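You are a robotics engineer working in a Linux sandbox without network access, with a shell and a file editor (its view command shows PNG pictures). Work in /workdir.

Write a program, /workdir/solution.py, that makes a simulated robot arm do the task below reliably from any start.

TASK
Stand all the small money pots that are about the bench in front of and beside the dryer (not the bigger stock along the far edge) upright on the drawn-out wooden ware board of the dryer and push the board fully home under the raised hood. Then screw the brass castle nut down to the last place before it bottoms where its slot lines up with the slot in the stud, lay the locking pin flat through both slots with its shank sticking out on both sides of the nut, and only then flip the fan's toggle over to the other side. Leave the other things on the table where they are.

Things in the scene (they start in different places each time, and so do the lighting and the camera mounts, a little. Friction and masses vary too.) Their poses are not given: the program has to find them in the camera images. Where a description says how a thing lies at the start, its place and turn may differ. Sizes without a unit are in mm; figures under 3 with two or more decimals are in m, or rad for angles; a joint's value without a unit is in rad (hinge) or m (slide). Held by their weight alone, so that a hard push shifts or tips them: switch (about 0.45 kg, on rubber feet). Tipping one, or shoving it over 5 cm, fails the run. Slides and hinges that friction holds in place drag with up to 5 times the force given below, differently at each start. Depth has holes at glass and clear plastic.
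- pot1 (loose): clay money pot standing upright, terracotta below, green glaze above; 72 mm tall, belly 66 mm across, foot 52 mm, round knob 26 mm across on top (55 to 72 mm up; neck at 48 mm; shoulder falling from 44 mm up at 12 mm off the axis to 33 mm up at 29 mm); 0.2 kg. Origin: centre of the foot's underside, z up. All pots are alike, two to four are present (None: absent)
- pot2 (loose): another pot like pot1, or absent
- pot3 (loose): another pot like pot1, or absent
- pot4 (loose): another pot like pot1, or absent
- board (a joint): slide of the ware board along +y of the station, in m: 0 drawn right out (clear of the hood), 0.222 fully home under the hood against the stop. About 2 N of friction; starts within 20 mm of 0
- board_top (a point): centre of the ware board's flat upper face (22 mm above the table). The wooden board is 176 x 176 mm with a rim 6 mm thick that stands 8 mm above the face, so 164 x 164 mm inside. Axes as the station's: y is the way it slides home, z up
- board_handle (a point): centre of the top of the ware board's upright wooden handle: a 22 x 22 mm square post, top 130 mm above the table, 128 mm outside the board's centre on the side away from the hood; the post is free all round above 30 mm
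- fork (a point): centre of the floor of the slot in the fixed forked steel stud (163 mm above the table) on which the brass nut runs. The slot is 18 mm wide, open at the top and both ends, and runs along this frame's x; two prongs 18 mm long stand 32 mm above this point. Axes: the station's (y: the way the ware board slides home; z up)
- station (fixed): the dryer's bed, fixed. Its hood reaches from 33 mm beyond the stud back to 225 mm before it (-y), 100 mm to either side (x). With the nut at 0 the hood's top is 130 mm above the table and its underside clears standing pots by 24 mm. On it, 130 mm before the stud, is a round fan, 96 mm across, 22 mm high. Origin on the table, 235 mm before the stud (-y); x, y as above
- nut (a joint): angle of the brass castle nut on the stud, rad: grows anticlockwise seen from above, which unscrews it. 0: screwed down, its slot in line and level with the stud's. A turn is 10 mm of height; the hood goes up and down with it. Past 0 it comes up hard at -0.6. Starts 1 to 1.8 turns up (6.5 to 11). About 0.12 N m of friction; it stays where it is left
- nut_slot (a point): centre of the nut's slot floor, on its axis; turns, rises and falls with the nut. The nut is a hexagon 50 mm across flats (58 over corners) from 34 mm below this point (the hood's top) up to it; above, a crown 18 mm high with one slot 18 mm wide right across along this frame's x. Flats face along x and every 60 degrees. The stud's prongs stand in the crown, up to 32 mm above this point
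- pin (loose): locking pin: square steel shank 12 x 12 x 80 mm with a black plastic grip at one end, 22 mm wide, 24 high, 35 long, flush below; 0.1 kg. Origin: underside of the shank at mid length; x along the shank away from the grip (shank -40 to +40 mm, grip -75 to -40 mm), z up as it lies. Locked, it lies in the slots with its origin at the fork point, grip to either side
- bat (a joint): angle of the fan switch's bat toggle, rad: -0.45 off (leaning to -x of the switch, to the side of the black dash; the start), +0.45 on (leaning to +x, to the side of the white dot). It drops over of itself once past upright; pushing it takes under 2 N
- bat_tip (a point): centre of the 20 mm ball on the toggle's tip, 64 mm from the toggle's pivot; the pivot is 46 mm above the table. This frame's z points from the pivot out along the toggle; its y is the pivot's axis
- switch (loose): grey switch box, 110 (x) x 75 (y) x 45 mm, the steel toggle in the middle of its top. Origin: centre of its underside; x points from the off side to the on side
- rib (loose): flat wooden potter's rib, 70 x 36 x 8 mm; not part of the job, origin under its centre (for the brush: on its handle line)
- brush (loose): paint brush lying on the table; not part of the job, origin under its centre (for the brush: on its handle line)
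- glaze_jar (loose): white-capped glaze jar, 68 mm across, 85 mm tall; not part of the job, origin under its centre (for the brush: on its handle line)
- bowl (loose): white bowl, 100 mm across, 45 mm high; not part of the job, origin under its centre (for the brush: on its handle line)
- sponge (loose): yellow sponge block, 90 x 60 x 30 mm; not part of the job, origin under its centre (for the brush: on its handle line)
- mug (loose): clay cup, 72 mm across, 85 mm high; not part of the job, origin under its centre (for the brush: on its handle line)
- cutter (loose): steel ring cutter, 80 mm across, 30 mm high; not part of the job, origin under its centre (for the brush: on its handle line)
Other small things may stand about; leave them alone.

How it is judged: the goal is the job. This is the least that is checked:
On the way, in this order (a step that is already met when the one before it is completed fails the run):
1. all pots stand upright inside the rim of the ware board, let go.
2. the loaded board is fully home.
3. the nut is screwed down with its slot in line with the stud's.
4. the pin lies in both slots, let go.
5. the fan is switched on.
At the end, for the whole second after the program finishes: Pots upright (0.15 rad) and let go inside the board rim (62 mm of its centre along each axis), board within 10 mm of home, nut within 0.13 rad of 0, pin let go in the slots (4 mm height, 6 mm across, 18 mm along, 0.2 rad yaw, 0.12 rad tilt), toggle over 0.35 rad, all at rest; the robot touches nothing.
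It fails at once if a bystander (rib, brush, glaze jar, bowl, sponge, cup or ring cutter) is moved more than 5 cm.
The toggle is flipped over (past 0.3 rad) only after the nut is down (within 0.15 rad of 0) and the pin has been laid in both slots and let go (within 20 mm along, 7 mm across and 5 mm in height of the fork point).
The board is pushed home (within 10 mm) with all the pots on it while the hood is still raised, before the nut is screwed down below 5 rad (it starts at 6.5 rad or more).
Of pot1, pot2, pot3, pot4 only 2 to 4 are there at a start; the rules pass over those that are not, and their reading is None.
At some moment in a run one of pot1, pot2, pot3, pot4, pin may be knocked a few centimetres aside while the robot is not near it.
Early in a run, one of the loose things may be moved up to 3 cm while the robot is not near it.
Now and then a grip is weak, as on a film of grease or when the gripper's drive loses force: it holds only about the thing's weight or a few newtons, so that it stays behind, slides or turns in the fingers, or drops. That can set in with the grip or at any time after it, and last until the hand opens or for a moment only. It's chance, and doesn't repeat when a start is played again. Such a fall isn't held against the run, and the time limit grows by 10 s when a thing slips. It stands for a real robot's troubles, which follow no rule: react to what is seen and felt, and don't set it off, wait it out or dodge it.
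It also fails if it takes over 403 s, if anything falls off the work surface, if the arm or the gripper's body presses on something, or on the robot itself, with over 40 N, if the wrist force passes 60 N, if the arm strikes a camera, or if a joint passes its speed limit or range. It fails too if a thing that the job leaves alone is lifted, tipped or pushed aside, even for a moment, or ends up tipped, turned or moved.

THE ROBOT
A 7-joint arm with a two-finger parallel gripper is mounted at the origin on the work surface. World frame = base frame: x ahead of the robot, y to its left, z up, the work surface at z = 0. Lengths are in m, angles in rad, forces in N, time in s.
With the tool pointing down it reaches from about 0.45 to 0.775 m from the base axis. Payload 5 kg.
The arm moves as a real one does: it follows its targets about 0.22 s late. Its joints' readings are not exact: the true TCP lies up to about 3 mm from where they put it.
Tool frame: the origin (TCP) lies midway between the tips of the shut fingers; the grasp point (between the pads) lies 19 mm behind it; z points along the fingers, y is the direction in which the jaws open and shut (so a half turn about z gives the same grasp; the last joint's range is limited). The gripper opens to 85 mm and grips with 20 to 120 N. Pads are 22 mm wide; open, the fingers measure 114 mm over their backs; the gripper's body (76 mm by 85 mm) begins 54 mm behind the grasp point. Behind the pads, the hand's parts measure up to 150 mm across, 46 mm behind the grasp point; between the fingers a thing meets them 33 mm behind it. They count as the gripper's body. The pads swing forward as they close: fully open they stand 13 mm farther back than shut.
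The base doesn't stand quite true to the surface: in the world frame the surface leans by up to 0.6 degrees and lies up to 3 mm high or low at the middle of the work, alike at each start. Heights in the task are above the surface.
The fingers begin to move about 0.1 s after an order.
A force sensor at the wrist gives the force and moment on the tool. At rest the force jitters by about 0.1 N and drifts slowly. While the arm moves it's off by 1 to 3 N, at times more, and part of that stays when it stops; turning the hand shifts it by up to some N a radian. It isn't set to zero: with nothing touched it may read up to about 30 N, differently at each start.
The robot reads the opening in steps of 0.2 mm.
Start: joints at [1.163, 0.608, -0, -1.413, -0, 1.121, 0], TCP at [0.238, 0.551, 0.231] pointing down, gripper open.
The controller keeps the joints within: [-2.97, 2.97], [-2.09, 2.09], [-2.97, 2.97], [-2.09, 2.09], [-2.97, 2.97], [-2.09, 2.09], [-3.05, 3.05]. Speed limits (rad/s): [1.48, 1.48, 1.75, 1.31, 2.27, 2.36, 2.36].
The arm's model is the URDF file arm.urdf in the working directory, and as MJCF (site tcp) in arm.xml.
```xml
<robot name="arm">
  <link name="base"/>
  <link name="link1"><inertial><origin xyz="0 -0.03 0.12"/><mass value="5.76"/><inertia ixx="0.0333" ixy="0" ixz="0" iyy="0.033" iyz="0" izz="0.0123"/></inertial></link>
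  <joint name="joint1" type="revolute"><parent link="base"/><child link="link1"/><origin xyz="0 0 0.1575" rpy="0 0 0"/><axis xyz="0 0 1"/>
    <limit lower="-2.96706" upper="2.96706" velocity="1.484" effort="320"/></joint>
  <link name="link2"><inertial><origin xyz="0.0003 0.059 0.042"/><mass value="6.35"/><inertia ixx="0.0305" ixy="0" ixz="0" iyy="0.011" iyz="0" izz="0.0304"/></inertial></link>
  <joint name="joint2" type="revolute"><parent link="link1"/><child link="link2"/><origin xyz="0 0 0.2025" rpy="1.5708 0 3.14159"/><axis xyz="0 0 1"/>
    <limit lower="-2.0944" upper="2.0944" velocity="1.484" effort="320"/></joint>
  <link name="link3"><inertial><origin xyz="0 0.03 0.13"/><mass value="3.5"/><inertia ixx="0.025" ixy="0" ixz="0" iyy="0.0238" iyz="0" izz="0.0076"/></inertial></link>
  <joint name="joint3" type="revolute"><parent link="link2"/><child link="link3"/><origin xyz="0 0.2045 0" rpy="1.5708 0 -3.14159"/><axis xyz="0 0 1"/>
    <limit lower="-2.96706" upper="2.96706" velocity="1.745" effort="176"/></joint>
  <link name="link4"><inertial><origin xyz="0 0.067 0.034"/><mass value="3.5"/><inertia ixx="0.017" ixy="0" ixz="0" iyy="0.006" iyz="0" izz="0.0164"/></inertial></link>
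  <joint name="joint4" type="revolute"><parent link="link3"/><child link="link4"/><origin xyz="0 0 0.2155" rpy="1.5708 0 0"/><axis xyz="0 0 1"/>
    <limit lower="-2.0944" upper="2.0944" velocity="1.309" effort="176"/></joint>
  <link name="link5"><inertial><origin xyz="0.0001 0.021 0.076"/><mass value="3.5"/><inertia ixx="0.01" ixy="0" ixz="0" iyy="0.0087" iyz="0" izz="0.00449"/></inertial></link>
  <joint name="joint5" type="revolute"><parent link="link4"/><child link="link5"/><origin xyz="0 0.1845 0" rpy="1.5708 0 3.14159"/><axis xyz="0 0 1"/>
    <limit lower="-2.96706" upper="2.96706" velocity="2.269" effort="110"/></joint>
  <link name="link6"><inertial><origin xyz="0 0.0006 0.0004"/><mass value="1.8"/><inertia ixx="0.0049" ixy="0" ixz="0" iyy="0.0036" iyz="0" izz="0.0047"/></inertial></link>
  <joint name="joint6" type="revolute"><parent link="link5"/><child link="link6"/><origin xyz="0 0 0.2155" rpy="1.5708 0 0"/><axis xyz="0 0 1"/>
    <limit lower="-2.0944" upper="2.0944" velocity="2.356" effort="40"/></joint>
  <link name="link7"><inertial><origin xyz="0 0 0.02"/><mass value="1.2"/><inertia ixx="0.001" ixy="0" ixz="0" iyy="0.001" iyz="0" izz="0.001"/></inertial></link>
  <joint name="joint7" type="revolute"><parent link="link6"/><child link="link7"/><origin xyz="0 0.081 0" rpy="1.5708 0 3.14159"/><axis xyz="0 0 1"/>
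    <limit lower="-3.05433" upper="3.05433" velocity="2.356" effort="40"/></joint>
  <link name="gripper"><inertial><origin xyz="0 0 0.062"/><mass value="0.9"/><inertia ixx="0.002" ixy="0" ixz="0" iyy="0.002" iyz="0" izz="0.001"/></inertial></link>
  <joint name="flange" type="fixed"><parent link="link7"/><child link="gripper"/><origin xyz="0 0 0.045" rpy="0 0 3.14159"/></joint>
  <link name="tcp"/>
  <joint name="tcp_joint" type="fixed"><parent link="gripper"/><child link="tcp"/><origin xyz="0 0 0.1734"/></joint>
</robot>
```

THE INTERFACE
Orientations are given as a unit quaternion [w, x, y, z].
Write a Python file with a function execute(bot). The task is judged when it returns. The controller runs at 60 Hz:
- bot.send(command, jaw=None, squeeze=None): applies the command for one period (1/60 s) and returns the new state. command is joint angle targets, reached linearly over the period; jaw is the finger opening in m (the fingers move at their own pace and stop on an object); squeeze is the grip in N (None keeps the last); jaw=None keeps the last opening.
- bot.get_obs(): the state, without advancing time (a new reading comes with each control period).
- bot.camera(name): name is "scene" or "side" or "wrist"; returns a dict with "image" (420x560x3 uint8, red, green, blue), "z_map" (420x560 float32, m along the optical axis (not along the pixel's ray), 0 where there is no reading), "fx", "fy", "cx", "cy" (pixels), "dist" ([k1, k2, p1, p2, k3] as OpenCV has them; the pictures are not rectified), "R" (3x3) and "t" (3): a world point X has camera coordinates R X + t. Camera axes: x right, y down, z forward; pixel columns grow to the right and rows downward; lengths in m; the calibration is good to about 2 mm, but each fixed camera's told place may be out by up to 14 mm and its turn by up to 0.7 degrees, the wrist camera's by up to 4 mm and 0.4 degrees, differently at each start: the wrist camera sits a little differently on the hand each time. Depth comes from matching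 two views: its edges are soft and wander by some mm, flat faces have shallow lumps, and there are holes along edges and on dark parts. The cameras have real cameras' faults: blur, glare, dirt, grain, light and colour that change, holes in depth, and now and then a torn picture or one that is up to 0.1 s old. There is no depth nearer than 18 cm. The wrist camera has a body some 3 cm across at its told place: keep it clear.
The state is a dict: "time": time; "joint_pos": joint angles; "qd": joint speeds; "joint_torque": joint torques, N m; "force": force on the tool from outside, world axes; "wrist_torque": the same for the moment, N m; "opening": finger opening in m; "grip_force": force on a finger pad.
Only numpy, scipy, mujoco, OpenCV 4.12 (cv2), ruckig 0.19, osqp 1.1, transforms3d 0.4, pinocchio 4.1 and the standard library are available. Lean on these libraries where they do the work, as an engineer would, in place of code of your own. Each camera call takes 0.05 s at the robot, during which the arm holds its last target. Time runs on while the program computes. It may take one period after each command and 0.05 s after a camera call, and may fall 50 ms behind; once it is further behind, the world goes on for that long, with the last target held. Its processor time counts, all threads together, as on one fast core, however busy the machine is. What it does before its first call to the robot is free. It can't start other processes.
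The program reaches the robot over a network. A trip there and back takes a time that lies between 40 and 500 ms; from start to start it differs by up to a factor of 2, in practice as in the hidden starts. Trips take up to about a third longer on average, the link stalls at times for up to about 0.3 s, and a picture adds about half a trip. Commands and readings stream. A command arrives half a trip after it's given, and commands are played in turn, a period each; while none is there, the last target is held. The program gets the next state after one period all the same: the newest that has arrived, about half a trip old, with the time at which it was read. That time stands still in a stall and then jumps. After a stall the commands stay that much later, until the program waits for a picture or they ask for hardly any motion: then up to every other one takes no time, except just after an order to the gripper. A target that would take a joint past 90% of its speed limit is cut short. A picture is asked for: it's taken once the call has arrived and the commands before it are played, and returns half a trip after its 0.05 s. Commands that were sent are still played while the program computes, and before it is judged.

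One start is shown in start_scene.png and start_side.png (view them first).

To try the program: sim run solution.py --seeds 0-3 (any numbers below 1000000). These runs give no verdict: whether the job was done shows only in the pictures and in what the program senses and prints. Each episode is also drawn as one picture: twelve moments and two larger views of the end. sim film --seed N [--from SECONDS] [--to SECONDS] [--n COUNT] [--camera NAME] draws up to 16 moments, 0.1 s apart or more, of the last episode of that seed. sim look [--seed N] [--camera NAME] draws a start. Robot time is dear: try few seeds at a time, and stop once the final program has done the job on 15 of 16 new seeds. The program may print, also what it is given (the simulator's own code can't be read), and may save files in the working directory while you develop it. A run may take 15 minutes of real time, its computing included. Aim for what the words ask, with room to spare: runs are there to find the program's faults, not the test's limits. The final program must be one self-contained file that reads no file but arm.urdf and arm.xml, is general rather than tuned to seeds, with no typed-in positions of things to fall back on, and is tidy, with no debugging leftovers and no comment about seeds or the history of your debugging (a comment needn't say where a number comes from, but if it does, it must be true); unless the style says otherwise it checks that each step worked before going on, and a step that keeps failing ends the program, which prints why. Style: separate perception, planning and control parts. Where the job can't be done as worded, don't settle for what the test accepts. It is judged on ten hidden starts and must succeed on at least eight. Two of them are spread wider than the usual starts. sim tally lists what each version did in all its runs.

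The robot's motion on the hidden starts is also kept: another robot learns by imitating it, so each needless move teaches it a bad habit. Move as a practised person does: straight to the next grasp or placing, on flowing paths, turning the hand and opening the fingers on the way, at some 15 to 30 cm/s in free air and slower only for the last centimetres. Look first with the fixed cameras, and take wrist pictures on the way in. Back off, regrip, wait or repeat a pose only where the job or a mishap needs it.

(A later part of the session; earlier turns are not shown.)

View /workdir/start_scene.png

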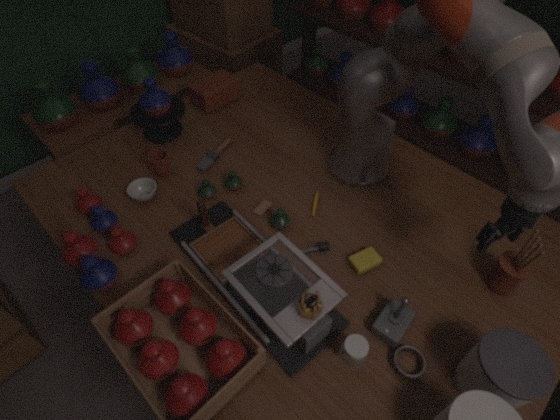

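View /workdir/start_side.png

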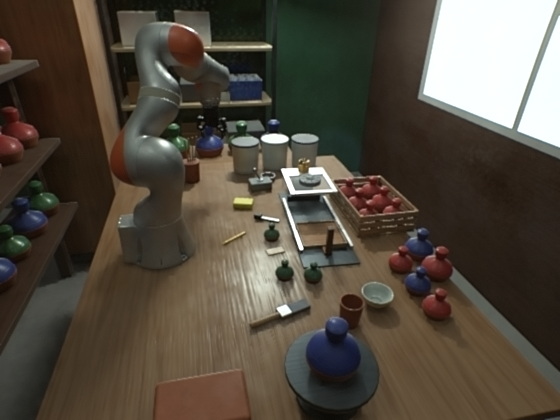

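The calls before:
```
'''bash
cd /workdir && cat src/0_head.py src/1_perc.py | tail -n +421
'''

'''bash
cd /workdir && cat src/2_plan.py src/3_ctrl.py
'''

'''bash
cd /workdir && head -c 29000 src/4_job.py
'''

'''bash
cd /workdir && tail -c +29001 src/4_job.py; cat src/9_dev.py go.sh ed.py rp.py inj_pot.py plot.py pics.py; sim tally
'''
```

```text
        if not (0.235 < length < 0.31 and 0.18 < width < 0.25):
            continue
        top = np.percentile(points[:, 2], 25)
        nut = points[points[:, 2] > top + 0.034]
        if len(nut) < 10:
            continue
        along += np.pi * ((np.median(nut[:, :2], axis=0) - centre) @ heading(along)[:2] < 0)
        stud = np.r_[centre, 0] + 0.096 * heading(along)
        guess = Dryer(make_pose(stud, wrap(along - np.pi / 2)), BOARD_HOME - BOARD_TRAVEL + 0.01, top - HOOD_TOP)
        dryer = fit_dryer(view, guess)
        if dryer is not None:
            return dryer
    return None


def find_nut(view, dryer):
    """The centre of the nut's slot floor and the nut's angle (0 when screwed down), or None.

    The slot gives the angle to within half turns; the hood's height above the table says how many.
    """
    hood = view.band(HOOD_TOP - 0.005, HOOD_TOP + 0.03) & view.around(dryer.pose, 0.07) & ~view.around(dryer.pose, 0.04)
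    if hood.sum() < 300:
        return None
    lift = np.median(view.height[hood]) - HOOD_TOP
    floor = FORK_FLOOR + lift
    prongs = view.around(dryer.pose, 0.018) & (view.height > floor + 0.003)
    points = thin(view.points[view.around(dryer.pose, 0.038) & view.band(floor - 0.026, floor + 0.024) & ~prongs], 700)
    if len(points) < 300:
        return None
    starts = [[*centre, floor, yaw, 0, 0] for centre in (dryer.pose[:2], outline(points)[0])
              for yaw in np.arange(0, np.pi, np.pi / 24)]
    fit, share = fit_shape(nut_shape, points, starts, [0, 1, 2, 3], (0.002, 0.0007), refine=3)
    mismatch = wrap(fit[3] - dryer.yaw - lift / NUT_LEAD, np.pi)
    if share < 0.8 or abs(mismatch) > 1.1:
        return None
    return np.r_[fit[:2], fit[2] + view.table_z(fit)], lift / NUT_LEAD + mismatch


def belly(pot):
    return to_world(pot, [0, 0, 0.022])


def knob(pot):
    return to_world(pot, [0, 0, KNOB_HEIGHT])


def pot_tilt(pot):
    return float(np.arccos(np.clip(rotation(pot)[2, 2], -1, 1)))


def _fit_pot(points, peak, view):
    """The pot whose highest point is `peak`: tried standing first, then in any attitude."""
    scales = (0.003 + view.noise, view.noise)
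    top = points[points[:, 2] > peak[2] - 0.012].mean(axis=0)
    base = np.clip(peak[2] - 0.072, 0.0, RAIL_TOP)
    own = thin(points[(apart(points, top) < POT_RADIUS) & (points[:, 2] > base + 0.012)], 300)
    fit, share = fit_shape(pot_shape, own, [make_pose([*top[:2], base])], [0, 1, 2], scales)
    if view.fixed or (share > 0.9 and min(abs(fit[2]), abs(fit[2] - BOARD_FACE)) < 0.003):
        return fit, share
    own = thin(points[(apart(points, top) < 0.045) & (points[:, 2] > peak[2] - 0.045)], 300)
    starts = [fit + [0, 0, 0, yaw, 0.05, 0] for yaw in (0, np.pi / 2)]
    for yaw, tilt in itertools.product(np.arange(12) * np.pi / 6, (0.3, 0.7, 1.1, 1.5, 1.9, 2.2)):
        # The highest point is on the knob of a leaning pot and on the belly of a lying one.
        along, radius = (KNOB_HEIGHT, 0.010) if tilt < 1 else (0.022, POT_RADIUS)
        start = make_pose([*top[:2], peak[2] - radius], yaw, tilt)
        starts.append(np.r_[to_world(start, [0, 0, -along]), start[3:]])
    return fit_shape(pot_shape, own, starts, [0, 1, 2, 3, 4], scales, refine=4)


def find_pots(view):
    """Poses of the small green pots in a view.  Only the wrist camera tells a tipped one."""
    reach = view.around((0, 0), 0.82) & ~view.around((0, 0), 0.22)
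    mask = reach & view.band(0.012, 0.116)
    points, greenness, area = view.points[mask].astype(float), view.greenness[mask], view.area[mask]
    taller = thin(view.points[reach & view.band(0.116, 0.135)], 2000)
    # A lying pot may show mostly its terracotta, so in a close view any top is tried.
    tops = np.flatnonzero((points[:, 2] > 0.045) & ((greenness > 0.08) | (not view.fixed)))
    pots = []
    while len(tops) > 5:
        peak = points[tops[np.argmax(points[tops, 2])]]
        on_crest = apart(points[tops], peak) < 0.042
        crest, tops = tops[on_crest], tops[~on_crest]
        if area[crest].sum() < 1e-4 or np.sum(apart(taller, peak) < 0.015) > 3:
            continue
        distance = apart(points, peak)
        body = (distance < POT_RADIUS) & (points[:, 2] > peak[2] - 0.04)
        green = np.percentile(greenness[body], 70)
        glazed = green > 0.1 or (not view.fixed and area[(distance < 0.07) & (greenness > 0.3)].sum() > 1.5e-4)
        peak = np.r_[peak[:2], np.percentile(points[crest, 2], 95)]
        if not glazed or area[body].sum() < 3e-4 or (view.fixed and peak[2] > 0.084):
            continue
        fit, share = _fit_pot(points[distance < 0.07], peak, view)
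        if view.fixed:
            # From afar, clear green makes up for a poor fit; without it the thing must fit well and stand alone.
            beside = (np.abs(apart(points, fit) - 0.05) < 0.008) & (points[:, 2] > 0.036)
            alone = area[beside].sum() < 0.35 * area[body].sum()
            likely = fit[2] < 0.014 and (green > 0.42 or (alone and share > (0.78 if green > 0.22 else 0.9)))
        else:
            likely = share > 0.78 and 0.012 < belly(fit)[2] < 0.075
        if likely and all(apart(belly(fit), belly(other)) > 0.04 for other in pots):
            pots.append(raised(fit, view.table_z(fit)))
    return pots


def pin_match(points, area, grey, pin, slack):
    """How much of a pin at this pose is seen, less what is seen that speaks against it: about 1 at best."""
    axis, level = rotation(pin)[:, 0], to_world(pin, [0, 0, 0.006])
    middle = level[2] + (points - level) @ axis * axis[2]
    high, low = points[:, 2] > middle, points[:, 2] < middle - 0.003
    distance = pin_shape(to_local(pin, np.c_[points[:, :2], np.maximum(points[:, 2], middle)]))
    on = high & (np.abs(distance) < slack)
    beside = high & grey & (distance > slack + 0.001) & (distance < slack + 0.008)
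    through = low & (distance < -0.002)
    return (area[on].sum() - area[beside].sum() - 2 * area[through].sum()) / 0.0017


# Roll and pitch of the pin at rest: upright, on either side, upside down.
PIN_UPRIGHT = [(0.0, 0.0)]
PIN_ANY_WAY = [(0.0, 0.0), (np.pi / 2, 0.06), (-np.pi / 2, 0.06), (np.pi, 0.15)]


def _pin_grips(view, bumps, height):
    """Where the pin's grip may be, as (x, y, top height): dark, flat-topped bumps of its size."""
    dark = bumps & (view.height > 0.015) & (view.shade < -0.1)
    if view.fixed:
        dark &= view.height < 0.04
    else:
        dark &= view.grey & (cv2.morphologyEx(height, cv2.MORPH_GRADIENT, np.ones((3, 3), np.uint8)) < 0.002)
    for blob, area in view.blobs(dark, 0.006 if view.fixed else 0.002)[:25]:
        top = np.percentile(blob[:, 2], 85)
        crest = blob[blob[:, 2] > top - 0.005]
        centre = np.median(crest[:, :2], axis=0)
        if np.percentile(apart(crest, centre), 75) < 0.025 and area > 1e-4 and top < (0.032 if view.fixed else 0.22):
            yield np.r_[centre, top]


def _shank_headings(points, grip):
    """The two headings from the grip along which most of the raised points lie."""
    offset = points[:, :2] - grip[:2]
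    yaws = np.arange(120) * np.pi / 60
    along, across = (offset @ [np.cos(yaws + turn), np.sin(yaws + turn)] for turn in (0, np.pi / 2))
    support = np.sum((along > 0.022) & (along < 0.1) & (np.abs(across) < 0.008), axis=0)
    first = yaws[support.argmax()]
    rest = support * (np.abs(wrap(yaws - first)) > 0.4)
    return [first] + [yaws[rest.argmax()]] * int(rest.max() > 0.4 * support.max())


def find_pins(view, dryer, attitudes=PIN_UPRIGHT):
    """Poses at which the pin may lie, as (match, pose), best first."""
    height = cv2.medianBlur(np.where(view.valid, view.height, 0).astype(np.float32), 5)
    near = view.solid & view.around((0, 0), 0.82)
    size = int(0.05 / np.sqrt(np.median(view.area[near]))) | 1
    relief = height - cv2.morphologyEx(height, cv2.MORPH_OPEN, np.ones((size, size), np.uint8))
    raised_up = near & ((view.height if view.fixed else relief) > 0.006)
    raised_up[raised_up] = ~dryer.holds(view.points[raised_up], 0.02 if view.fixed else 0.004)
    found = []
    for grip in _pin_grips(view, raised_up & (relief > 0.015), height):
        mask = view.solid & view.around(grip, 0.115) & (view.height < grip[2] + 0.03)
        stride = max(1, mask.sum() // 6000)
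        points, grey = view.points[mask][::stride].astype(float), view.grey[mask][::stride]
        areas, high = view.area[mask][::stride] * stride, raised_up[mask][::stride] & (points[:, 2] > grip[2] - 0.03)
        for yaw, (roll, pitch) in itertools.product(_shank_headings(points[high & grey], grip), attitudes):
            # On its side the shank lies off the grip's middle, which skews the heading; its tip may rest on something.
            level = 0.012 if view.fixed else grip[2] - 0.012
            starts = [make_pose([*grip[:2], level], yaw - skew * np.sin(roll), pitch - prop, roll)
                      for skew in (0.05, 0.1, 0.15) for prop in ((0.0, 0.09) if len(attitudes) > 1 else (0.0,))]
            starts = [np.r_[to_world(start, -PIN_GRIP), start[3:]] for start in starts]
            x, y, _ = to_local(make_pose(grip, yaw), points).T
            own = points[high & (x > -0.024) & (x < 0.103) & (np.abs(y) < 0.016) & (grey | view.fixed | (x > 0.03))]
            if len(own) < 15:
                continue
            free = [0, 1, 3] if view.fixed else [0, 1, 2, 3] + [4] * (len(attitudes) > 1)
            fit, share = fit_shape(pin_shape, thin(own, 500), starts, free, (0.001 + view.noise, 0.7 * view.noise))
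            match = pin_match(points, areas, grey, fit, 0.001 + 1.25 * view.noise)
            if view.fixed:
                # Too coarse to rule out the end of something longer or wider, so ask for bare table round it.
                around = view.valid & view.around(grip, 0.13)
                gap = pin_shape(to_local(fit, view.points[around] * [1, 1, 0] + [0, 0, 0.006]))
                match -= 3 * np.mean(((view.height[around] > 0.007) & view.grey[around])[(gap > 0.01) & (gap < 0.03)])
            else:
                match -= 1 - share
            if match > (0.0 if view.fixed else 0.3):
                found.append((match, raised(fit, view.table_z(fit))))
    return sorted(found, key=lambda item: -item[0])


def find_ball(view, place):
    """The centre of the toggle's ball near a place, with its height above the table, or None."""
    points = view.points[view.around(place, 0.05) & view.solid & (view.height > 0.09) & (view.height < 0.125)]
    if len(points) < (4 if view.fixed else 60):
        return None
    cap = points[points[:, 2] > np.percentile(points[:, 2], 90) - 0.008]
    start = make_pose(np.median(cap, axis=0) - [0, 0, 0.007])
    if view.fixed:
        return start[:3]
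    fit, share = fit_shape(lambda p: np.linalg.norm(p, axis=1) - BALL_RADIUS, thin(cap, 200), [start], [0, 1, 2])
    return fit[:3] if share > 0.7 else None


def find_switch(view):
    """The switch's pose, or None.  Its box looks the same both ways round: x points away from the ball."""
    for points, _ in view.blobs(view.band(SWITCH_TOP - 0.006, SWITCH_TOP + 0.006), 0.005)[:10]:
        centre, length, width, along = outline(points)
        if not (0.09 < length < 0.135 and 0.06 < width < 0.10):
            continue
        ball = find_ball(view, centre)
        if ball is None:
            continue
        along += np.pi * ((ball[:2] - centre) @ heading(along)[:2] > 0)
        if not view.fixed:
            centre = ball[:2] - bat_tip(-BAT_THROW)[0] * heading(along)[:2]
        return make_pose([*centre, view.table_z(centre)], along)
    return None


def in_plain_sight(view, place, radius):
    """Whether a wrist view shows all that is within a radius of a place, clear of the fingers."""
    cols, rows = project(view.shot, ring(radius, place[2], 8, place)).T
    return cols.min() > 0 and cols.max() < view.valid.shape[1] and rows.min() > 0 and rows.max() < FINGER_ROW


def pin_in_slot(view, expected):
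    """The pose of the pin where it was laid, or None if it is not about there."""
    local = to_local(raised(expected, -view.table_z(expected)), view.points[view.solid & view.around(expected, 0.1)])
    x, y, z = local.T
    own = (np.abs(y) < np.where(x < -0.03, 0.02, 0.007)) & (z > 0.007) & (z < 0.05)
    if np.sum(own & (x < -0.035)) < 150:
        return None
    fit, share = fit_shape(pin_shape, thin(local[own], 700), [np.zeros(6)], [0, 1, 2, 3, 4])
    return np.r_[to_world(expected, fit[:3]), expected[3:] + fit[3:]] if share > 0.7 else None


def pin_held_level(view, pin):
    """Whether the held pin is where it should be: too near for depth, it hides what lies behind."""
    line = to_world(pin, np.linspace([-0.02, 0, 0.012], [0.036, 0, 0.012], 40))
    cols, rows = np.round(project(view.shot, line)).astype(int).T
    inside = rows >= 0
    return np.mean(view.valid[rows[inside], cols[inside]]) < 0.2
```

```text
# =============================================================================
# Planning
# =============================================================================

SHOULDER = np.array([0.0, 0.0, 0.36])
WRIST_TO_TCP = 0.2994
LEAST_REACH = 0.429     # shoulder to wrist, with the elbow a little short of its limit
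JOINT_RANGE = np.array([2.95, 2.08, 2.95, 2.08, 2.95, 2.08, 3.04])
WRIST_TURN = 2.98
CLEARANCE = 0.006


class Kinematics:
    """The arm with its third joint held at zero, which keeps the elbow up."""

    MOVING = [0, 1, 3, 4, 5, 6]
    DOWN = np.diag([1.0, -1.0, -1.0])

    def __init__(self):
        here = os.path.dirname(os.path.abspath(globals().get("__file__", "solution.py")))
        path = "arm.xml" if os.path.exists("arm.xml") else os.path.join(here, "arm.xml")
        self.model = mujoco.MjModel.from_xml_path(path)
        self.data = mujoco.MjData(self.model)

    def forward(self, joints):
        self.data.qpos[:] = joints
        mujoco.mj_kinematics(self.model, self.data)
        return self.data.site_xpos[0].copy(), self.data.site_xmat[0].reshape(3, 3).copy()

    def shifter(self, joints):
        """The matrix that turns a small shift of the hand into changes of the joint angles."""
        self.forward(joints)
        matrix = np.zeros((7, 3))
        matrix[self.MOVING] = np.linalg.inv(self._jacobian())[:, :3]
        return matrix

    def _jacobian(self):
        jacobian = np.zeros((6, 7))
        mujoco.mj_comPos(self.model, self.data)
        mujoco.mj_jacSite(self.model, self.data, jacobian[:3], jacobian[3:], 0)
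        return jacobian[:, self.MOVING]

    def follow(self, poses, joints):
        """Joint angles along closely spaced poses, starting from `joints`."""
        joints, result = np.array(joints, float), []
        for position, tool in zip(poses[:, :3], rotation(poses) @ self.DOWN):
            for _ in range(20):
                at, turn = self.forward(joints)
                error = np.r_[position - at, cv2.Rodrigues(tool @ turn.T)[0].ravel()]
                if np.abs(error).max() < 1e-5:
                    break
                joints[self.MOVING] += np.clip(np.linalg.solve(self._jacobian(), error), -0.3, 0.3)
            if np.abs(error).max() > 1e-3 or np.any(np.abs(joints) > JOINT_RANGE):
                raise StepFailed(f"the hand cannot reach {np.round(position, 3)}")
            result.append(joints.copy())
        return np.array(result)


def wrist_centre(poses):
    return poses[..., :3] + WRIST_TO_TCP * rotation(poses)[..., 2] - SHOULDER


def wrist_turn(pose):
    """About the angle of the last joint."""
    wrist = wrist_centre(pose)
    return np.arctan2(wrist[1], wrist[0]) - pose[3]


def reachable(pose):
    return LEAST_REACH <= np.linalg.norm(wrist_centre(pose)) < 0.805 and abs(wrist_turn(pose)) < WRIST_TURN


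def leaned(pose, most=0.55):
    """The pose with the least pitch that brings it within reach, or None."""
    for size in np.arange(0, most, 0.02):
        for sign in (1, -1):
            trial = pose + [0, 0, 0, 0, sign * size, 0]
            if reachable(trial):
                return trial
    return None


def viewpoint(target, yaw, distance):
    """A pose, `distance` above a point, from which the wrist camera shows it clear of the fingers."""
    for size, sign in itertools.product(np.arange(0, 0.6, 0.02), (1, -1)):
        pose = make_pose(target, nearest_yaw(target, yaw), sign * size)
        pose[:3] = to_world(pose, [-0.022, 0, distance])
        if reachable(pose):
            return pose
    raise StepFailed(f"the hand cannot get above {np.round(target, 3)}")


def nearest_yaw(place, yaw):
    """The whole-turn equivalent of a yaw that lies within the last joint's range at this place."""
    outward = np.arctan2(place[1], place[0])
    return outward + np.clip(wrap(yaw - outward), -WRIST_TURN + 0.05, WRIST_TURN - 0.05)


def path_steps(poses):
    """Length of each step of a path, with a radian of turn counting as 8 cm."""
    return np.linalg.norm(np.diff(poses, axis=0) * [1, 1, 1, 0.08, 0.08, 0.08], axis=1)


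def smooth_path(waypoints, spacing=0.003):
    """Evenly spaced poses along the waypoints, with the corners rounded and the elbow kept in range."""
    waypoints = np.array(waypoints, float)
    waypoints = waypoints[np.r_[True, path_steps(waypoints) > 1e-4]]
    if len(waypoints) < 2:
        return waypoints
    lengths = path_steps(waypoints)
    pieces, u = [waypoints[:1]], np.linspace(0, 1, 25)[:, None]
    for k in range(1, len(waypoints) - 1):
        before = min((0.7 if k == 1 else 0.5) * lengths[k - 1], 2 * lengths[k], 0.09) / lengths[k - 1]
        after = min((0.7 if k == len(lengths) - 1 else 0.5) * lengths[k], 2 * lengths[k - 1], 0.09) / lengths[k]
        corner = waypoints[k]
        pieces.append(corner + (1 - u) ** 2 * before * (waypoints[k - 1] - corner)
                      + u ** 2 * after * (waypoints[k + 1] - corner))
    line = np.vstack(pieces + [waypoints[-1:]])
    along = np.r_[0, np.cumsum(path_steps(line))]
    at = np.linspace(0, along[-1], max(5, int(along[-1] / spacing)))
    poses = np.column_stack([np.interp(at, along, column) for column in line.T])
    wrist = wrist_centre(poses)
    radius = np.hypot(wrist[:, 0], wrist[:, 1])
    short = np.sqrt(np.maximum((LEAST_REACH - 0.003) ** 2 - wrist[:, 2] ** 2, 0)) - radius
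    if short.max() > 0:
        # Swing outwards, without a kink, where the straight way would fold the elbow too far.
        bulge = ndimage.gaussian_filter1d(ndimage.maximum_filter1d(np.maximum(short, 0), 7), 2)
        bulge *= np.minimum(np.minimum(at, at[-1] - at) / 0.015, 1)
        poses[:, :2] += (np.maximum(bulge, short) / radius)[:, None] * wrist[:, :2]
    return poses


def hand_points(opening):
    """Points on the hand's underside, in the frame of its pose."""
    half = opening / 2
    # A finger from its tip upwards: half width, distance out from the pad, height.
    finger = [(0.011, 0.0, 0.0), (0.011, 0.004, 0.0), (0.011, 0.008, 0.0), (0.012, 0.012, 0.014), (0.013, 0.015, 0.017),
              (0.014, 0.020, 0.034), (0.014, 0.027, 0.041), (0.014, 0.033, 0.047),
              (0.014, max(0.033, 0.070 - half), 0.084), (0.020, 0.012 - half, 0.052)]
    fingers = [(across * x, side * (half + y), z)
               for x, y, z in finger for across in (-1, -0.5, 0, 0.5, 1) for side in (-1, 1)]
    body = [ring(0.043, 0.073, 16), ring(0.025, 0.073, 8), ring(0.055, 0.170, 12), ring(0.085, 0.235, 12)]
    camera = [ring(0.022, 0.123, 8, (0.067, 0.009)), ring(0.022, 0.160, 8, (0.067, 0.009))]
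    return np.vstack([fingers, *body, *camera])


POT_POINTS = np.vstack([ring(0.012, 0.0, 5), ring(0.026, 0.0, 14), ring(POT_RADIUS, 0.014, 18), ring(0.031, 0.030, 12),
                        ring(0.013, 0.066, 8)])
PIN_POINTS = np.array([(x, y, z) for x in np.linspace(-0.075, 0.04, 12) for y in (-0.009, 0.009) for z in (0, 0.012)])


class HeightMap:
    """The top of what stands on each cell of a square grid."""

    def __init__(self, corner, cell, top):
        self.corner, self.cell, self.top = np.asarray(corner), cell, top

    def cells(self, points):
        index = ((points[..., :2] - self.corner) / self.cell).astype(int)
        return tuple(np.clip(index[..., axis], 0, self.top.shape[axis] - 1) for axis in (0, 1))

    def gaps(self, poses, body):
        """For each pose, how far the body's lowest point stays above what is beneath it."""
        points = body @ np.swapaxes(rotation(poses), -1, -2) + poses[..., None, :3]
        return (points[..., 2] - self.top[self.cells(points)]).min(axis=-1)


def neighbours(view, pin):
    """A fine map, from one wrist view, of whatever stands close round the pin."""
    points = view.filled_points()
    points = points[(apart(points, pin) < 0.16) & (points[:, 2] > to_world(pin, PIN_POINTS)[:, 2].min() + 0.004)]
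    points = points[pin_shape(to_local(pin, points)) > 0.006]
    near = HeightMap(pin[:2] - 0.18, 0.0015, np.full((240, 240), -1, np.float32))
    np.maximum.at(near.top, near.cells(points), points[:, 2])
    # Close the holes, drop stray points and leave a margin.
    near.top = cv2.morphologyEx(near.top, cv2.MORPH_CLOSE, np.ones((5, 5), np.uint8))
    near.top = cv2.morphologyEx(near.top, cv2.MORPH_OPEN, np.ones((2, 2), np.uint8))
    near.top = cv2.dilate(near.top, cv2.getStructuringElement(cv2.MORPH_ELLIPSE, (5, 5)))
    return near


class Bench:
    """What is known of the things on the bench, and the paths that keep clear of them."""

    def __init__(self, dryer):
        self.dryer = dryer
        self.pots = []
        self.clutter = HeightMap((-0.3, -0.9), 0.005, np.zeros((260, 360), np.float32))
        index = np.dstack(np.mgrid[:260, :360])
        self.centres = np.dstack([(index + 0.5) * self.clutter.cell + self.clutter.corner, self.clutter.top])

    def add_view(self, view):
        """Enter everything but the dryer and the pots, which are mapped from their shapes."""
        slack = 0.012 if view.fixed else 0.0
        points = view.points[view.band(-0.02, 0.215) & ~view.around((0, 0), 0.2)][::1 if view.fixed else 2]
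        heights = np.where(points[:, 2] > 0.005 + slack / 2, points[:, 2], 0)
        heights[self.dryer.covers(points, 0.006 + slack)] = 0
        for pot in self.pots:
            heights[apart(points, belly(pot)) < 0.037 + slack] = 0
            heights[apart(points, knob(pot)) < 0.02] = 0
        seen = np.full_like(self.clutter.top, -1)
        np.maximum.at(seen, self.clutter.cells(points), heights)
        if view.fixed:
            self.clutter.top = np.maximum(self.clutter.top, cv2.dilate(seen, np.ones((5, 5), np.uint8)))
        else:
            self.clutter.top = np.where(seen >= 0, seen, self.clutter.top)

    def shift(self, offset):
        """Move everything that has been entered so far."""
        self.pots = [pot + offset for pot in self.pots]
        self.clutter.top = np.roll(self.clutter.top, np.round(offset[:2] / self.clutter.cell).astype(int), (0, 1))

    def clear_away(self, points):
        """Forget the clutter at the points of a thing that is about to be picked up."""
        gone = np.zeros(self.clutter.top.shape, np.uint8)
        gone[self.clutter.cells(points)] = 1
        self.clutter.top[cv2.dilate(gone, np.ones((5, 5), np.uint8)) > 0] = 0

    def forget(self, pot):
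        self.pots = [other for other in self.pots if other is not pot]

    def table_z(self, places):
        return self.dryer.pose[2] + (places[..., :2] - self.dryer.pose[:2]) @ self.dryer.slope

    def terrain(self, without=None):
        """World z of the top of everything but the pot `without`, grown sideways by one cell."""
        dryer, height = self.dryer, self.clutter.top.copy()
        x, y, _ = np.moveaxis(to_local(dryer.pose, self.centres), 2, 0)
        side, off_board, hood = np.abs(x), np.abs(y - dryer.board), HOOD_TOP + dryer.lift
        track = (side < 0.108) & (y > -0.46) & (y < 0)
        for inside, top in [((side < 0.108) & (y > -0.535) & (y < 0.065), 0.008),
                            (track, BOARD_FACE),
                            (track & ((side > 0.082) | (off_board > 0.082)), RAIL_TOP),
                            ((side < 0.013) & (np.abs(y - dryer.board + HANDLE_OFFSET) < 0.013), HANDLE_TOP),
                            ((side < 0.102) & (y > -0.227) & (y < 0.048), hood),
                            (np.hypot(x, y + 0.130) < 0.05, hood + 0.022),
                            (np.hypot(x, y) < 0.03, max(hood + 0.052, FORK_FLOOR + 0.032))]:
            height[inside] = np.maximum(height[inside], top)
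        height += self.table_z(self.centres)
        for pot in self.pots:
            if pot is without:
                continue
            standing = [(belly(pot), POT_RADIUS, 0.012), (belly(pot), 0.024, 0.022), (knob(pot), 0.014, 0.009)]
            tipped = [(belly(pot), POT_RADIUS + 0.003, POT_RADIUS), (knob(pot), 0.016, 0.013)]
            for centre, radius, top in standing if pot_tilt(pot) < 0.4 else tipped:
                inside = apart(self.centres, centre) < radius
                height[inside] = np.maximum(height[inside], centre[2] + top)
        return HeightMap(self.clutter.corner, self.clutter.cell, cv2.dilate(height, np.ones((3, 3), np.uint8)))

    def lifted_clear(self, pose, body):
        """The pose, raised if need be until the body is clear."""
        return raised(pose, max(0.0, 2 * CLEARANCE - self.terrain().gaps(pose, body)))

    def route(self, start, goal, body, rise=0.0, drop=0.0, detours=False):
        """The cheapest clear path that leaves upwards by `rise` and comes down at least by `drop`."""
        terrain = self.terrain()
        line = (goal - start)[:2]
        across = np.r_[-line[1], line[0], 0, 0, 0, 0] / max(np.linalg.norm(line), 1e-6)
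        vias = [None]
        if detours:
            vias += [start + share * (goal - start) + offset * across
                     for share in (0.4, 0.7) for offset in (-0.11, -0.055, 0.055, 0.11)]
        lowest = min(start[2] + rise, goal[2] + drop)
        levels = lowest + np.r_[0:0.015:0.003, 0.015:0.35:0.015]
        options = []
        for level, via, glide in itertools.product(levels, vias, (False, True)[:1 + detours]):
            up = raised(start, max(rise, level - start[2]))
            down = raised(goal, drop if glide else max(drop, level - goal[2]))
            middle = [] if via is None else [raised(via, (up[2] + down[2]) / 2 - via[2])]
            waypoints = np.array([start, up, *middle, down, goal])
            options.append((path_steps(waypoints).sum() + up[2] + (1 + 4 * detours) * down[2], waypoints))
        for _, waypoints in sorted(options, key=lambda option: option[0]):
            poses = smooth_path(waypoints, 0.01)
            # The ends are close to things on purpose, so the way straight up and down from them is not checked.
            free = np.all([np.linalg.norm((poses - end) * [1, 1, 0, 0.08, 0.08, 0.08], axis=1) > 0.003
                           for end in (start, goal)], axis=0) & (apart(poses, goal) > 0.6 * min(drop, 0.013))
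            if not free.any() or terrain.gaps(poses[free], body).min() > CLEARANCE:
                return smooth_path(waypoints)
        raise StepFailed(f"no clear path to {np.round(goal[:3], 3)}")


def cheapest(options):
    """The plan of the cheapest of some (cost, plan) pairs, or None if there are none."""
    return min(options, key=lambda option: option[0], default=(0, None))[1]


def carried(hand, thing, points):
    """A held thing's points in the frame of the hand's pose."""
    return to_local(hand, to_world(thing, points))


def moved_with(hand, thing, to):
    """Where the hand must be for the thing that it holds to come to the pose `to`."""
    turn = rotation(to) @ rotation(thing).T
    angles = Rotation.from_matrix(turn @ rotation(hand)).as_euler("ZYX")
    angles[0] = hand[3] + wrap(angles[0] - hand[3])
    return np.r_[to[:3] + turn @ (hand[:3] - thing[:3]), angles]


def free_places(bench, centre, radii):
< truncated lines 301-404 >
            grasps.append((lean, grasp))
    places = [place for place in free_places(bench, belly(pot), (0.0, 0.05, 0.1, 0.15, 0.22))
              if terrain.gaps(make_pose(place), ring(0.05, 0.0, 24)) > -0.003
              and terrain.gaps(make_pose(place), POT_POINTS) > -0.003]
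    options = []
    for (lean, grasp), left in itertools.product(grasps, (0.0, 0.2, 0.4, pot[4])):
        if pot[4] - left - lean > 1.15:
            continue
        tilted = make_pose([0, 0, 0], 0.0, left)
        height, offset = 0.005 - to_world(tilted, POT_POINTS)[:, 2].min(), belly(tilted)[0]
        for place, turn in itertools.product(places[:14], TURNS[::2]):
            if left == pot[4] and heading(pot[3] + turn)[:2] @ place[:2] < 0.6 * np.hypot(*place[:2]):
                continue
            cost = 4 * left + max(pot[4] - left - lean, 0.8) + 0.3 * abs(turn) + 5 * apart(place, belly(pot))
            foot = place + [0, 0, height] - offset * heading(pot[3] + turn)
            options.append((cost, grasp, make_pose(foot, pot[3] + turn, left), turn))
    for _, grasp, stood, turn in sorted(options, key=lambda option: option[0]):
        goal = moved_with(grasp, pot, stood)
        goal[3] = grasp[3] + turn + wrap(goal[3] - grasp[3] - turn)
        if has_room(goal) and can_run(kinematics, joints, [hand_now, raised(grasp, 0.07), raised(goal, 0.04), goal]):
            return grasp, goal, stood
    raise StepFailed("a pot has fallen over where the hand cannot stand it up")


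# --- Nut and pin

def plan_strokes(dryer, angle, yaw_now):
    """(yaw at the grip, turn) of each stroke that takes the nut from `angle` to 0.

    The jaws sit on a pair of flats, and the last joint's range sets how long a stroke can be.
    """
    outward, sense = np.arctan2(dryer.pose[1], dryer.pose[0]), -np.sign(angle)
    flats = dryer.yaw + angle + np.pi / 6 + SIXTH * np.arange(-24, 24)
    options = []
    for first, count, sixths in itertools.product(flats[np.abs(flats - outward) < WRIST_TURN], (1, 2, 3, 4), range(1, 6)):
        strokes, yaw, left = [], first, abs(angle)
        for k in range(count):
            turn = min(left, WRIST_TURN - sense * (yaw - outward))
            strokes.append((yaw, sense * turn))
            left -= turn
            yaw += sense * (turn - (k < count - 1) * sixths * SIXTH)
        if left < 1e-6 and all(abs(y - outward) <= WRIST_TURN for y, _ in strokes):
            idle = abs(first - yaw_now) + (count - 1) * sixths * SIXTH + abs(yaw - dryer.yaw)
            options.append((idle + 4 * count, strokes))
    return min(options, key=lambda option: option[0])[1]


@dataclass
class PinGrasp:
    pose: np.ndarray
    jaw: float          # opening on the way in
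    width: float        # of the pin between the pads
    pin: np.ndarray     # the pin's pose once the pads have centred it
    on_grip: bool


def pin_grasps(pin):
    """Grasps across the pin, with the shank under the wrist camera, from the best to the worst."""
    on_side = abs(np.sin(pin[5])) > 0.7
    for along in (PIN_GRIP[0], -0.052, -0.063, -0.048, -0.068, -0.022, -0.01, 0.002, 0.014, 0.026, 0.036):
        on_grip = along < -0.04
        middle = to_world(pin, [along, 0, 0.012 if on_grip else 0.006])
        width = (0.024 if on_side else PIN_GRIP_WIDTH) if on_grip else 0.012
        yaw = nearest_yaw(middle, pin[3])
        least = leaned(make_pose(middle, yaw))
        if least is None:
            continue
        leans = least[4] + 0.02 * np.sign(least[4]) + np.array([0, -0.2, 0.2, -0.4])
        for pitch, (left, right) in itertools.product(leans, [(0.011, 0.011), (0.006, 0.006), (0.0035, 0.008), (0.008, 0.0035)]):
            pose = make_pose(middle + (left - right) / 2 * heading(yaw + np.pi / 2), yaw, pitch)
            centred = np.r_[pin[:3] + pose[:3] - middle, yaw, pin[4:]]
            depth = (0.008 if on_grip else 0.0035) - PAD_HALF * abs(np.sin(pitch))
            pose[:3] -= depth * rotation(pose)[:, 2] / np.cos(pitch)
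            if reachable(pose):
                yield PinGrasp(pose, width + left + right, width, centred, on_grip)


def plan_pin_grasp(bench, pin, near):
    """The best grasp on the pin that touches none of its neighbours."""
    terrain = bench.terrain()
    for grasp in pin_grasps(pin):
        hand = hand_points(grasp.jaw)
        if near.gaps(grasp.pose, hand) > 0.002 and terrain.gaps(grasp.pose, hand[hand[:, 2] > 0.06]) > 0.004:
            return grasp
    raise StepFailed("the pin lies where the fingers cannot get round it")


def plan_pin_clearing(bench, grasp):
    """The hand's pose that lays the held pin on the nearest patch of table with room for a grasp on its grip."""
    terrain, hand = bench.terrain(), hand_points(0.06)
    for place in free_places(bench, grasp.pin, (0.025, 0.04, 0.06, 0.09, 0.13, 0.18)):
        pin = np.r_[place + [0, 0, 0.001 + grasp.pin[2] - to_world(grasp.pin, PIN_POINTS)[:, 2].min()], grasp.pin[3:]]
        pose, later = moved_with(grasp.pose, grasp.pin, pin), next(pin_grasps(pin), None)
        if (later is not None and np.linalg.norm(wrist_centre(pose)) > LEAST_REACH and terrain.gaps(pin, PIN_POINTS) > -0.002
                and min(terrain.gaps(pose, hand), terrain.gaps(later.pose, hand)) > 0):
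            return pose, pin
    raise StepFailed("there is no room to lay the pin down")


def plan_pin_roll(bench, kinematics, joints, grasp):
    """The hand's pose from which a fallen-over pin, let go, drops a quarter turn nearer to upright."""
    terrain, hand, roll = bench.terrain(), hand_points(0.05), wrap(grasp.pin[5])
    senses = (1, -1) if abs(roll) > 2.5 else (-np.sign(roll),)
    places = free_places(bench, grasp.pin, (0.0, 0.05, 0.1, 0.16, 0.22))
    for place, turn, sense in itertools.product(places, (0.0, -0.7, 0.7, -1.4, 1.4), senses):
        pin = make_pose(place + [0, 0, 0.03], grasp.pin[3] + turn, 0.0, grasp.pin[5] + sense * 0.9)
        pose = moved_with(grasp.pose, grasp.pin, pin)
        pose[2] += bench.table_z(place) + 0.005 - to_world(pose, hand)[:, 2].min()
        landing = make_pose(place, pin[3])
        if (terrain.gaps(pose, hand) > 0 and terrain.gaps(landing, PIN_POINTS * [1, 2.5, 0]) > -0.003
                and np.linalg.norm(wrist_centre(pose)) > LEAST_REACH
                and can_run(kinematics, joints, [grasp.pose, raised(grasp.pose, 0.04), raised(pose, 0.03), pose])):
            return pose, landing
    raise StepFailed("there is no room to roll the pin upright")


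# =============================================================================
# Control
# =============================================================================

PERIOD = 1 / 60
JOINT_SPEED = np.array([0.9, 0.9, 0.9, 0.8, 1.4, 1.4, 1.6])
CRUISE = 0.27
GENTLE = 0.035
LEAD = 0.09             # targets run this far ahead in time, against the arm's lag


class Arm:
    """Streams smooth joint targets, works the gripper and takes the pictures."""

    def __init__(self, bot, kinematics):
        self.bot, self.kinematics = bot, kinematics
        self.state = bot.get_obs()
        self.joints = np.array(self.state["joint_pos"], float)
        tcp, tool = kinematics.forward(self.joints)
        self.pose = make_pose(tcp, np.arctan2(tool[1, 0], tool[0, 0]))
        self.jaw = JAW_OPEN
        self.mount = None
        self.forces = deque([self.state["force"]], maxlen=8)

    def _send(self, target, jaw=None, squeeze=None):
        self.state = self.bot.send(target, jaw, squeeze)
        self.forces.append(self.state["force"])

    def hold(self, seconds):
        for _ in range(round(seconds / PERIOD)):
            self._send(self.joints)

    def settle(self):
        """Wait until the readings, which arrive late, show the arm at rest."""
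        for _ in range(150):
            self._send(self.joints)
            if np.abs(self.state["joint_pos"] - self.joints).max() < 0.01 and np.abs(self.state["qd"]).max() < 0.012:
                return

    def force(self):
        """The wrist force, averaged over the latest readings."""
        return np.mean(self.forces, axis=0)

    def force_change(self, limit):
        """A stop condition: the wrist force differs from what it is now by more than `limit`."""
        before = self.force()
        return lambda state: np.linalg.norm(state["force"] - before) > limit

    def tcp(self):
        """Where the latest reading puts the fingertips."""
        return self.kinematics.forward(self.state["joint_pos"])[0]

    @staticmethod
    def _timetable(poses, joints, speed, leave, arrive):
        """The time at which each pose is passed, at the speed that suits its part of the path."""
        steps = np.diff(poses[:, :3], axis=0)
        length = np.linalg.norm(steps, axis=1) + 1e-9
        done = np.cumsum(length) - length / 2
        bend = np.linalg.norm(np.gradient(steps / length[:, None], axis=0), axis=1) / length
        limit = np.minimum(leave + 4 * done, arrive + 3.5 * (length.sum() - done))
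        limit = np.minimum(np.minimum(limit, speed), np.maximum(np.sqrt(0.9 / (bend + 1e-6)), 0.06))
        times = np.maximum(length / limit, (np.abs(np.diff(joints, axis=0)) / JOINT_SPEED).max(axis=1))
        times = ndimage.gaussian_filter1d(ndimage.maximum_filter1d(times, 3), 1.5, mode="nearest")
        return np.r_[0, np.cumsum(times)]

    def follow(self, poses, speed=CRUISE, leave=CRUISE, arrive=CRUISE, jaw=None, jaw_after=0.0, stop=None,
               steer=None):
        """Run along a path; the fingers go to `jaw` once the hand is `jaw_after` from the start.

        `stop(state)` is asked every period.  If it says so the arm brakes and False is returned.
        `steer(state, pose)` gives a small shift that is added to the path.
        """
        if len(poses) < 2:
            return True
        joints = self.kinematics.follow(poses, self.joints)
        times = self._timetable(poses, joints, speed, leave, arrive)
        curve = CubicSpline(times, np.c_[joints, poses])
        clock, now, ahead = ruckig.Ruckig(1, PERIOD), ruckig.InputParameter(1), ruckig.OutputParameter(1)
        now.current_position, now.target_position = [0.0], [times[-1]]
        now.max_velocity, now.max_acceleration, now.max_jerk = [1.0], [3.5], [25.0]
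        shifter = self.kinematics.shifter(self.joints)
        stopped, working = False, True
        while working:
            working = clock.update(now, ahead) == ruckig.Result.Working
            ahead.pass_to_input(now)
            at = min(ahead.new_position[0], times[-1])
            self.joints, self.pose = np.split(curve(at), [7])
            if steer is not None:
                shift = steer(self.state, self.pose)
                self.joints, self.pose = self.joints + shifter @ shift, self.pose + np.r_[shift, 0, 0, 0]
            target = self.joints + LEAD * ahead.new_velocity[0] * curve(at, 1)[:7]
            if jaw is not None and (np.linalg.norm(self.pose[:3] - poses[0, :3]) >= jaw_after or not working):
                self._send(np.clip(target, -JOINT_RANGE, JOINT_RANGE), jaw)
                self.jaw, jaw = jaw, None
            else:
                self._send(np.clip(target, -JOINT_RANGE, JOINT_RANGE))
            if stop is not None and not stopped and stop(self.state):
                stopped = True
                now.control_interface = ruckig.ControlInterface.Velocity
                now.max_acceleration, now.max_jerk = [8.0], [100.0]
        return not stopped

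    def move(self, *waypoints, **how):
        return self.follow(smooth_path([self.pose, *waypoints]), **how)

    def start_closing(self, squeeze):
        self.hold(0.1)
        self._send(self.joints, 0.0, squeeze)

    def grip_width(self):
        """Wait for the closing fingers to stop; returns their opening."""
        widest, since, last = self.jaw - 0.003, None, None
        self.jaw = 0.0
        for _ in range(180):
            self._send(self.joints)
            opening, time = self.state["opening"], self.state["time"]
            if last is None or abs(opening - last) > 0.0005:
                since, last = time, opening
            elif opening < widest and time - since > 0.1:
                break
        return self.state["opening"]

    def release(self, jaw):
        """Open the fingers; the arm may move on as soon as this returns."""
        self.hold(0.12)
        self._send(self.joints, jaw)
        self.jaw = jaw
        self.hold(0.22)

    def fixed_view(self, name):
        return View(self.bot.camera(name), fixed=True)

    def wrist_view(self, wait=0.25):
        self.hold(wait)
        shot = self.bot.camera("wrist")
        tcp, tool = self.kinematics.forward(self.joints)
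        if self.mount is None and self.jaw == JAW_OPEN:
            self.mount = wrist_mount_error(shot, tcp, tool)
        return View(shot, np.zeros(3) if self.mount is None else tool @ self.mount)


class AxisFollower:
    """Keeps the hand free of side load while it turns a gripped nut.

    The nut is stiffer than the arm, so the joint readings show where it makes the hand go: round a
    small circle about its true axis.  That circle is fitted as the turn goes on and steered along.
    """

    def __init__(self, kinematics, grip):
        self.kinematics, self.grip = kinematics, grip
        self.weight = np.diag([1.0, 1.0, 1.0, 30.0]) * 0.05
        self.sum = np.zeros(4)
        self.shift = np.zeros(3)

    @staticmethod
    def _design(yaw):
        c, s = np.cos(yaw), np.sin(yaw)
        return np.array([[1, 0, c, -s], [0, 1, s, c]])

    @property
    def circle(self):
        """The axis's offset from the grip, then the hand's offset from the axis in its own frame."""
        return np.linalg.solve(self.weight, self.sum)

    def __call__(self, state, pose):
        tcp, tool = self.kinematics.forward(state["joint_pos"])
        design = self._design(np.arctan2(tool[1, 0], tool[0, 0]))
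        self.weight += design.T @ design
        self.sum += design.T @ (tcp - self.grip[:3])[:2]
        self.shift[:2] += 0.1 * (np.clip(self._design(pose[3]) @ self.circle, -0.007, 0.007) - self.shift[:2])
        return self.shift


class GripWatch:
    """Follows the gripper's readings while a thing is held."""

    def __init__(self, arm, width, squeeze):
        self.arm, self.squeeze = arm, squeeze
        self.width = arm.grip_width()
        self.force = None
        self.slipped = False
        self.lost_at = None if abs(self.width - width) < 0.005 else arm.tcp()

    @property
    def lost(self):
        return self.lost_at is not None

    def __call__(self, state):
        """Whether the thing has gone from the fingers.  Any change in the grip force counts as a slip."""
        self.force = state["grip_force"] if self.force is None else self.force
        self.slipped |= abs(state["grip_force"] - self.force) > 0.06 * self.squeeze or self.force < 0.7 * self.squeeze
        if not self.lost and state["opening"] < self.width - 0.005:
            self.lost_at = self.arm.tcp()
        return self.lost
```

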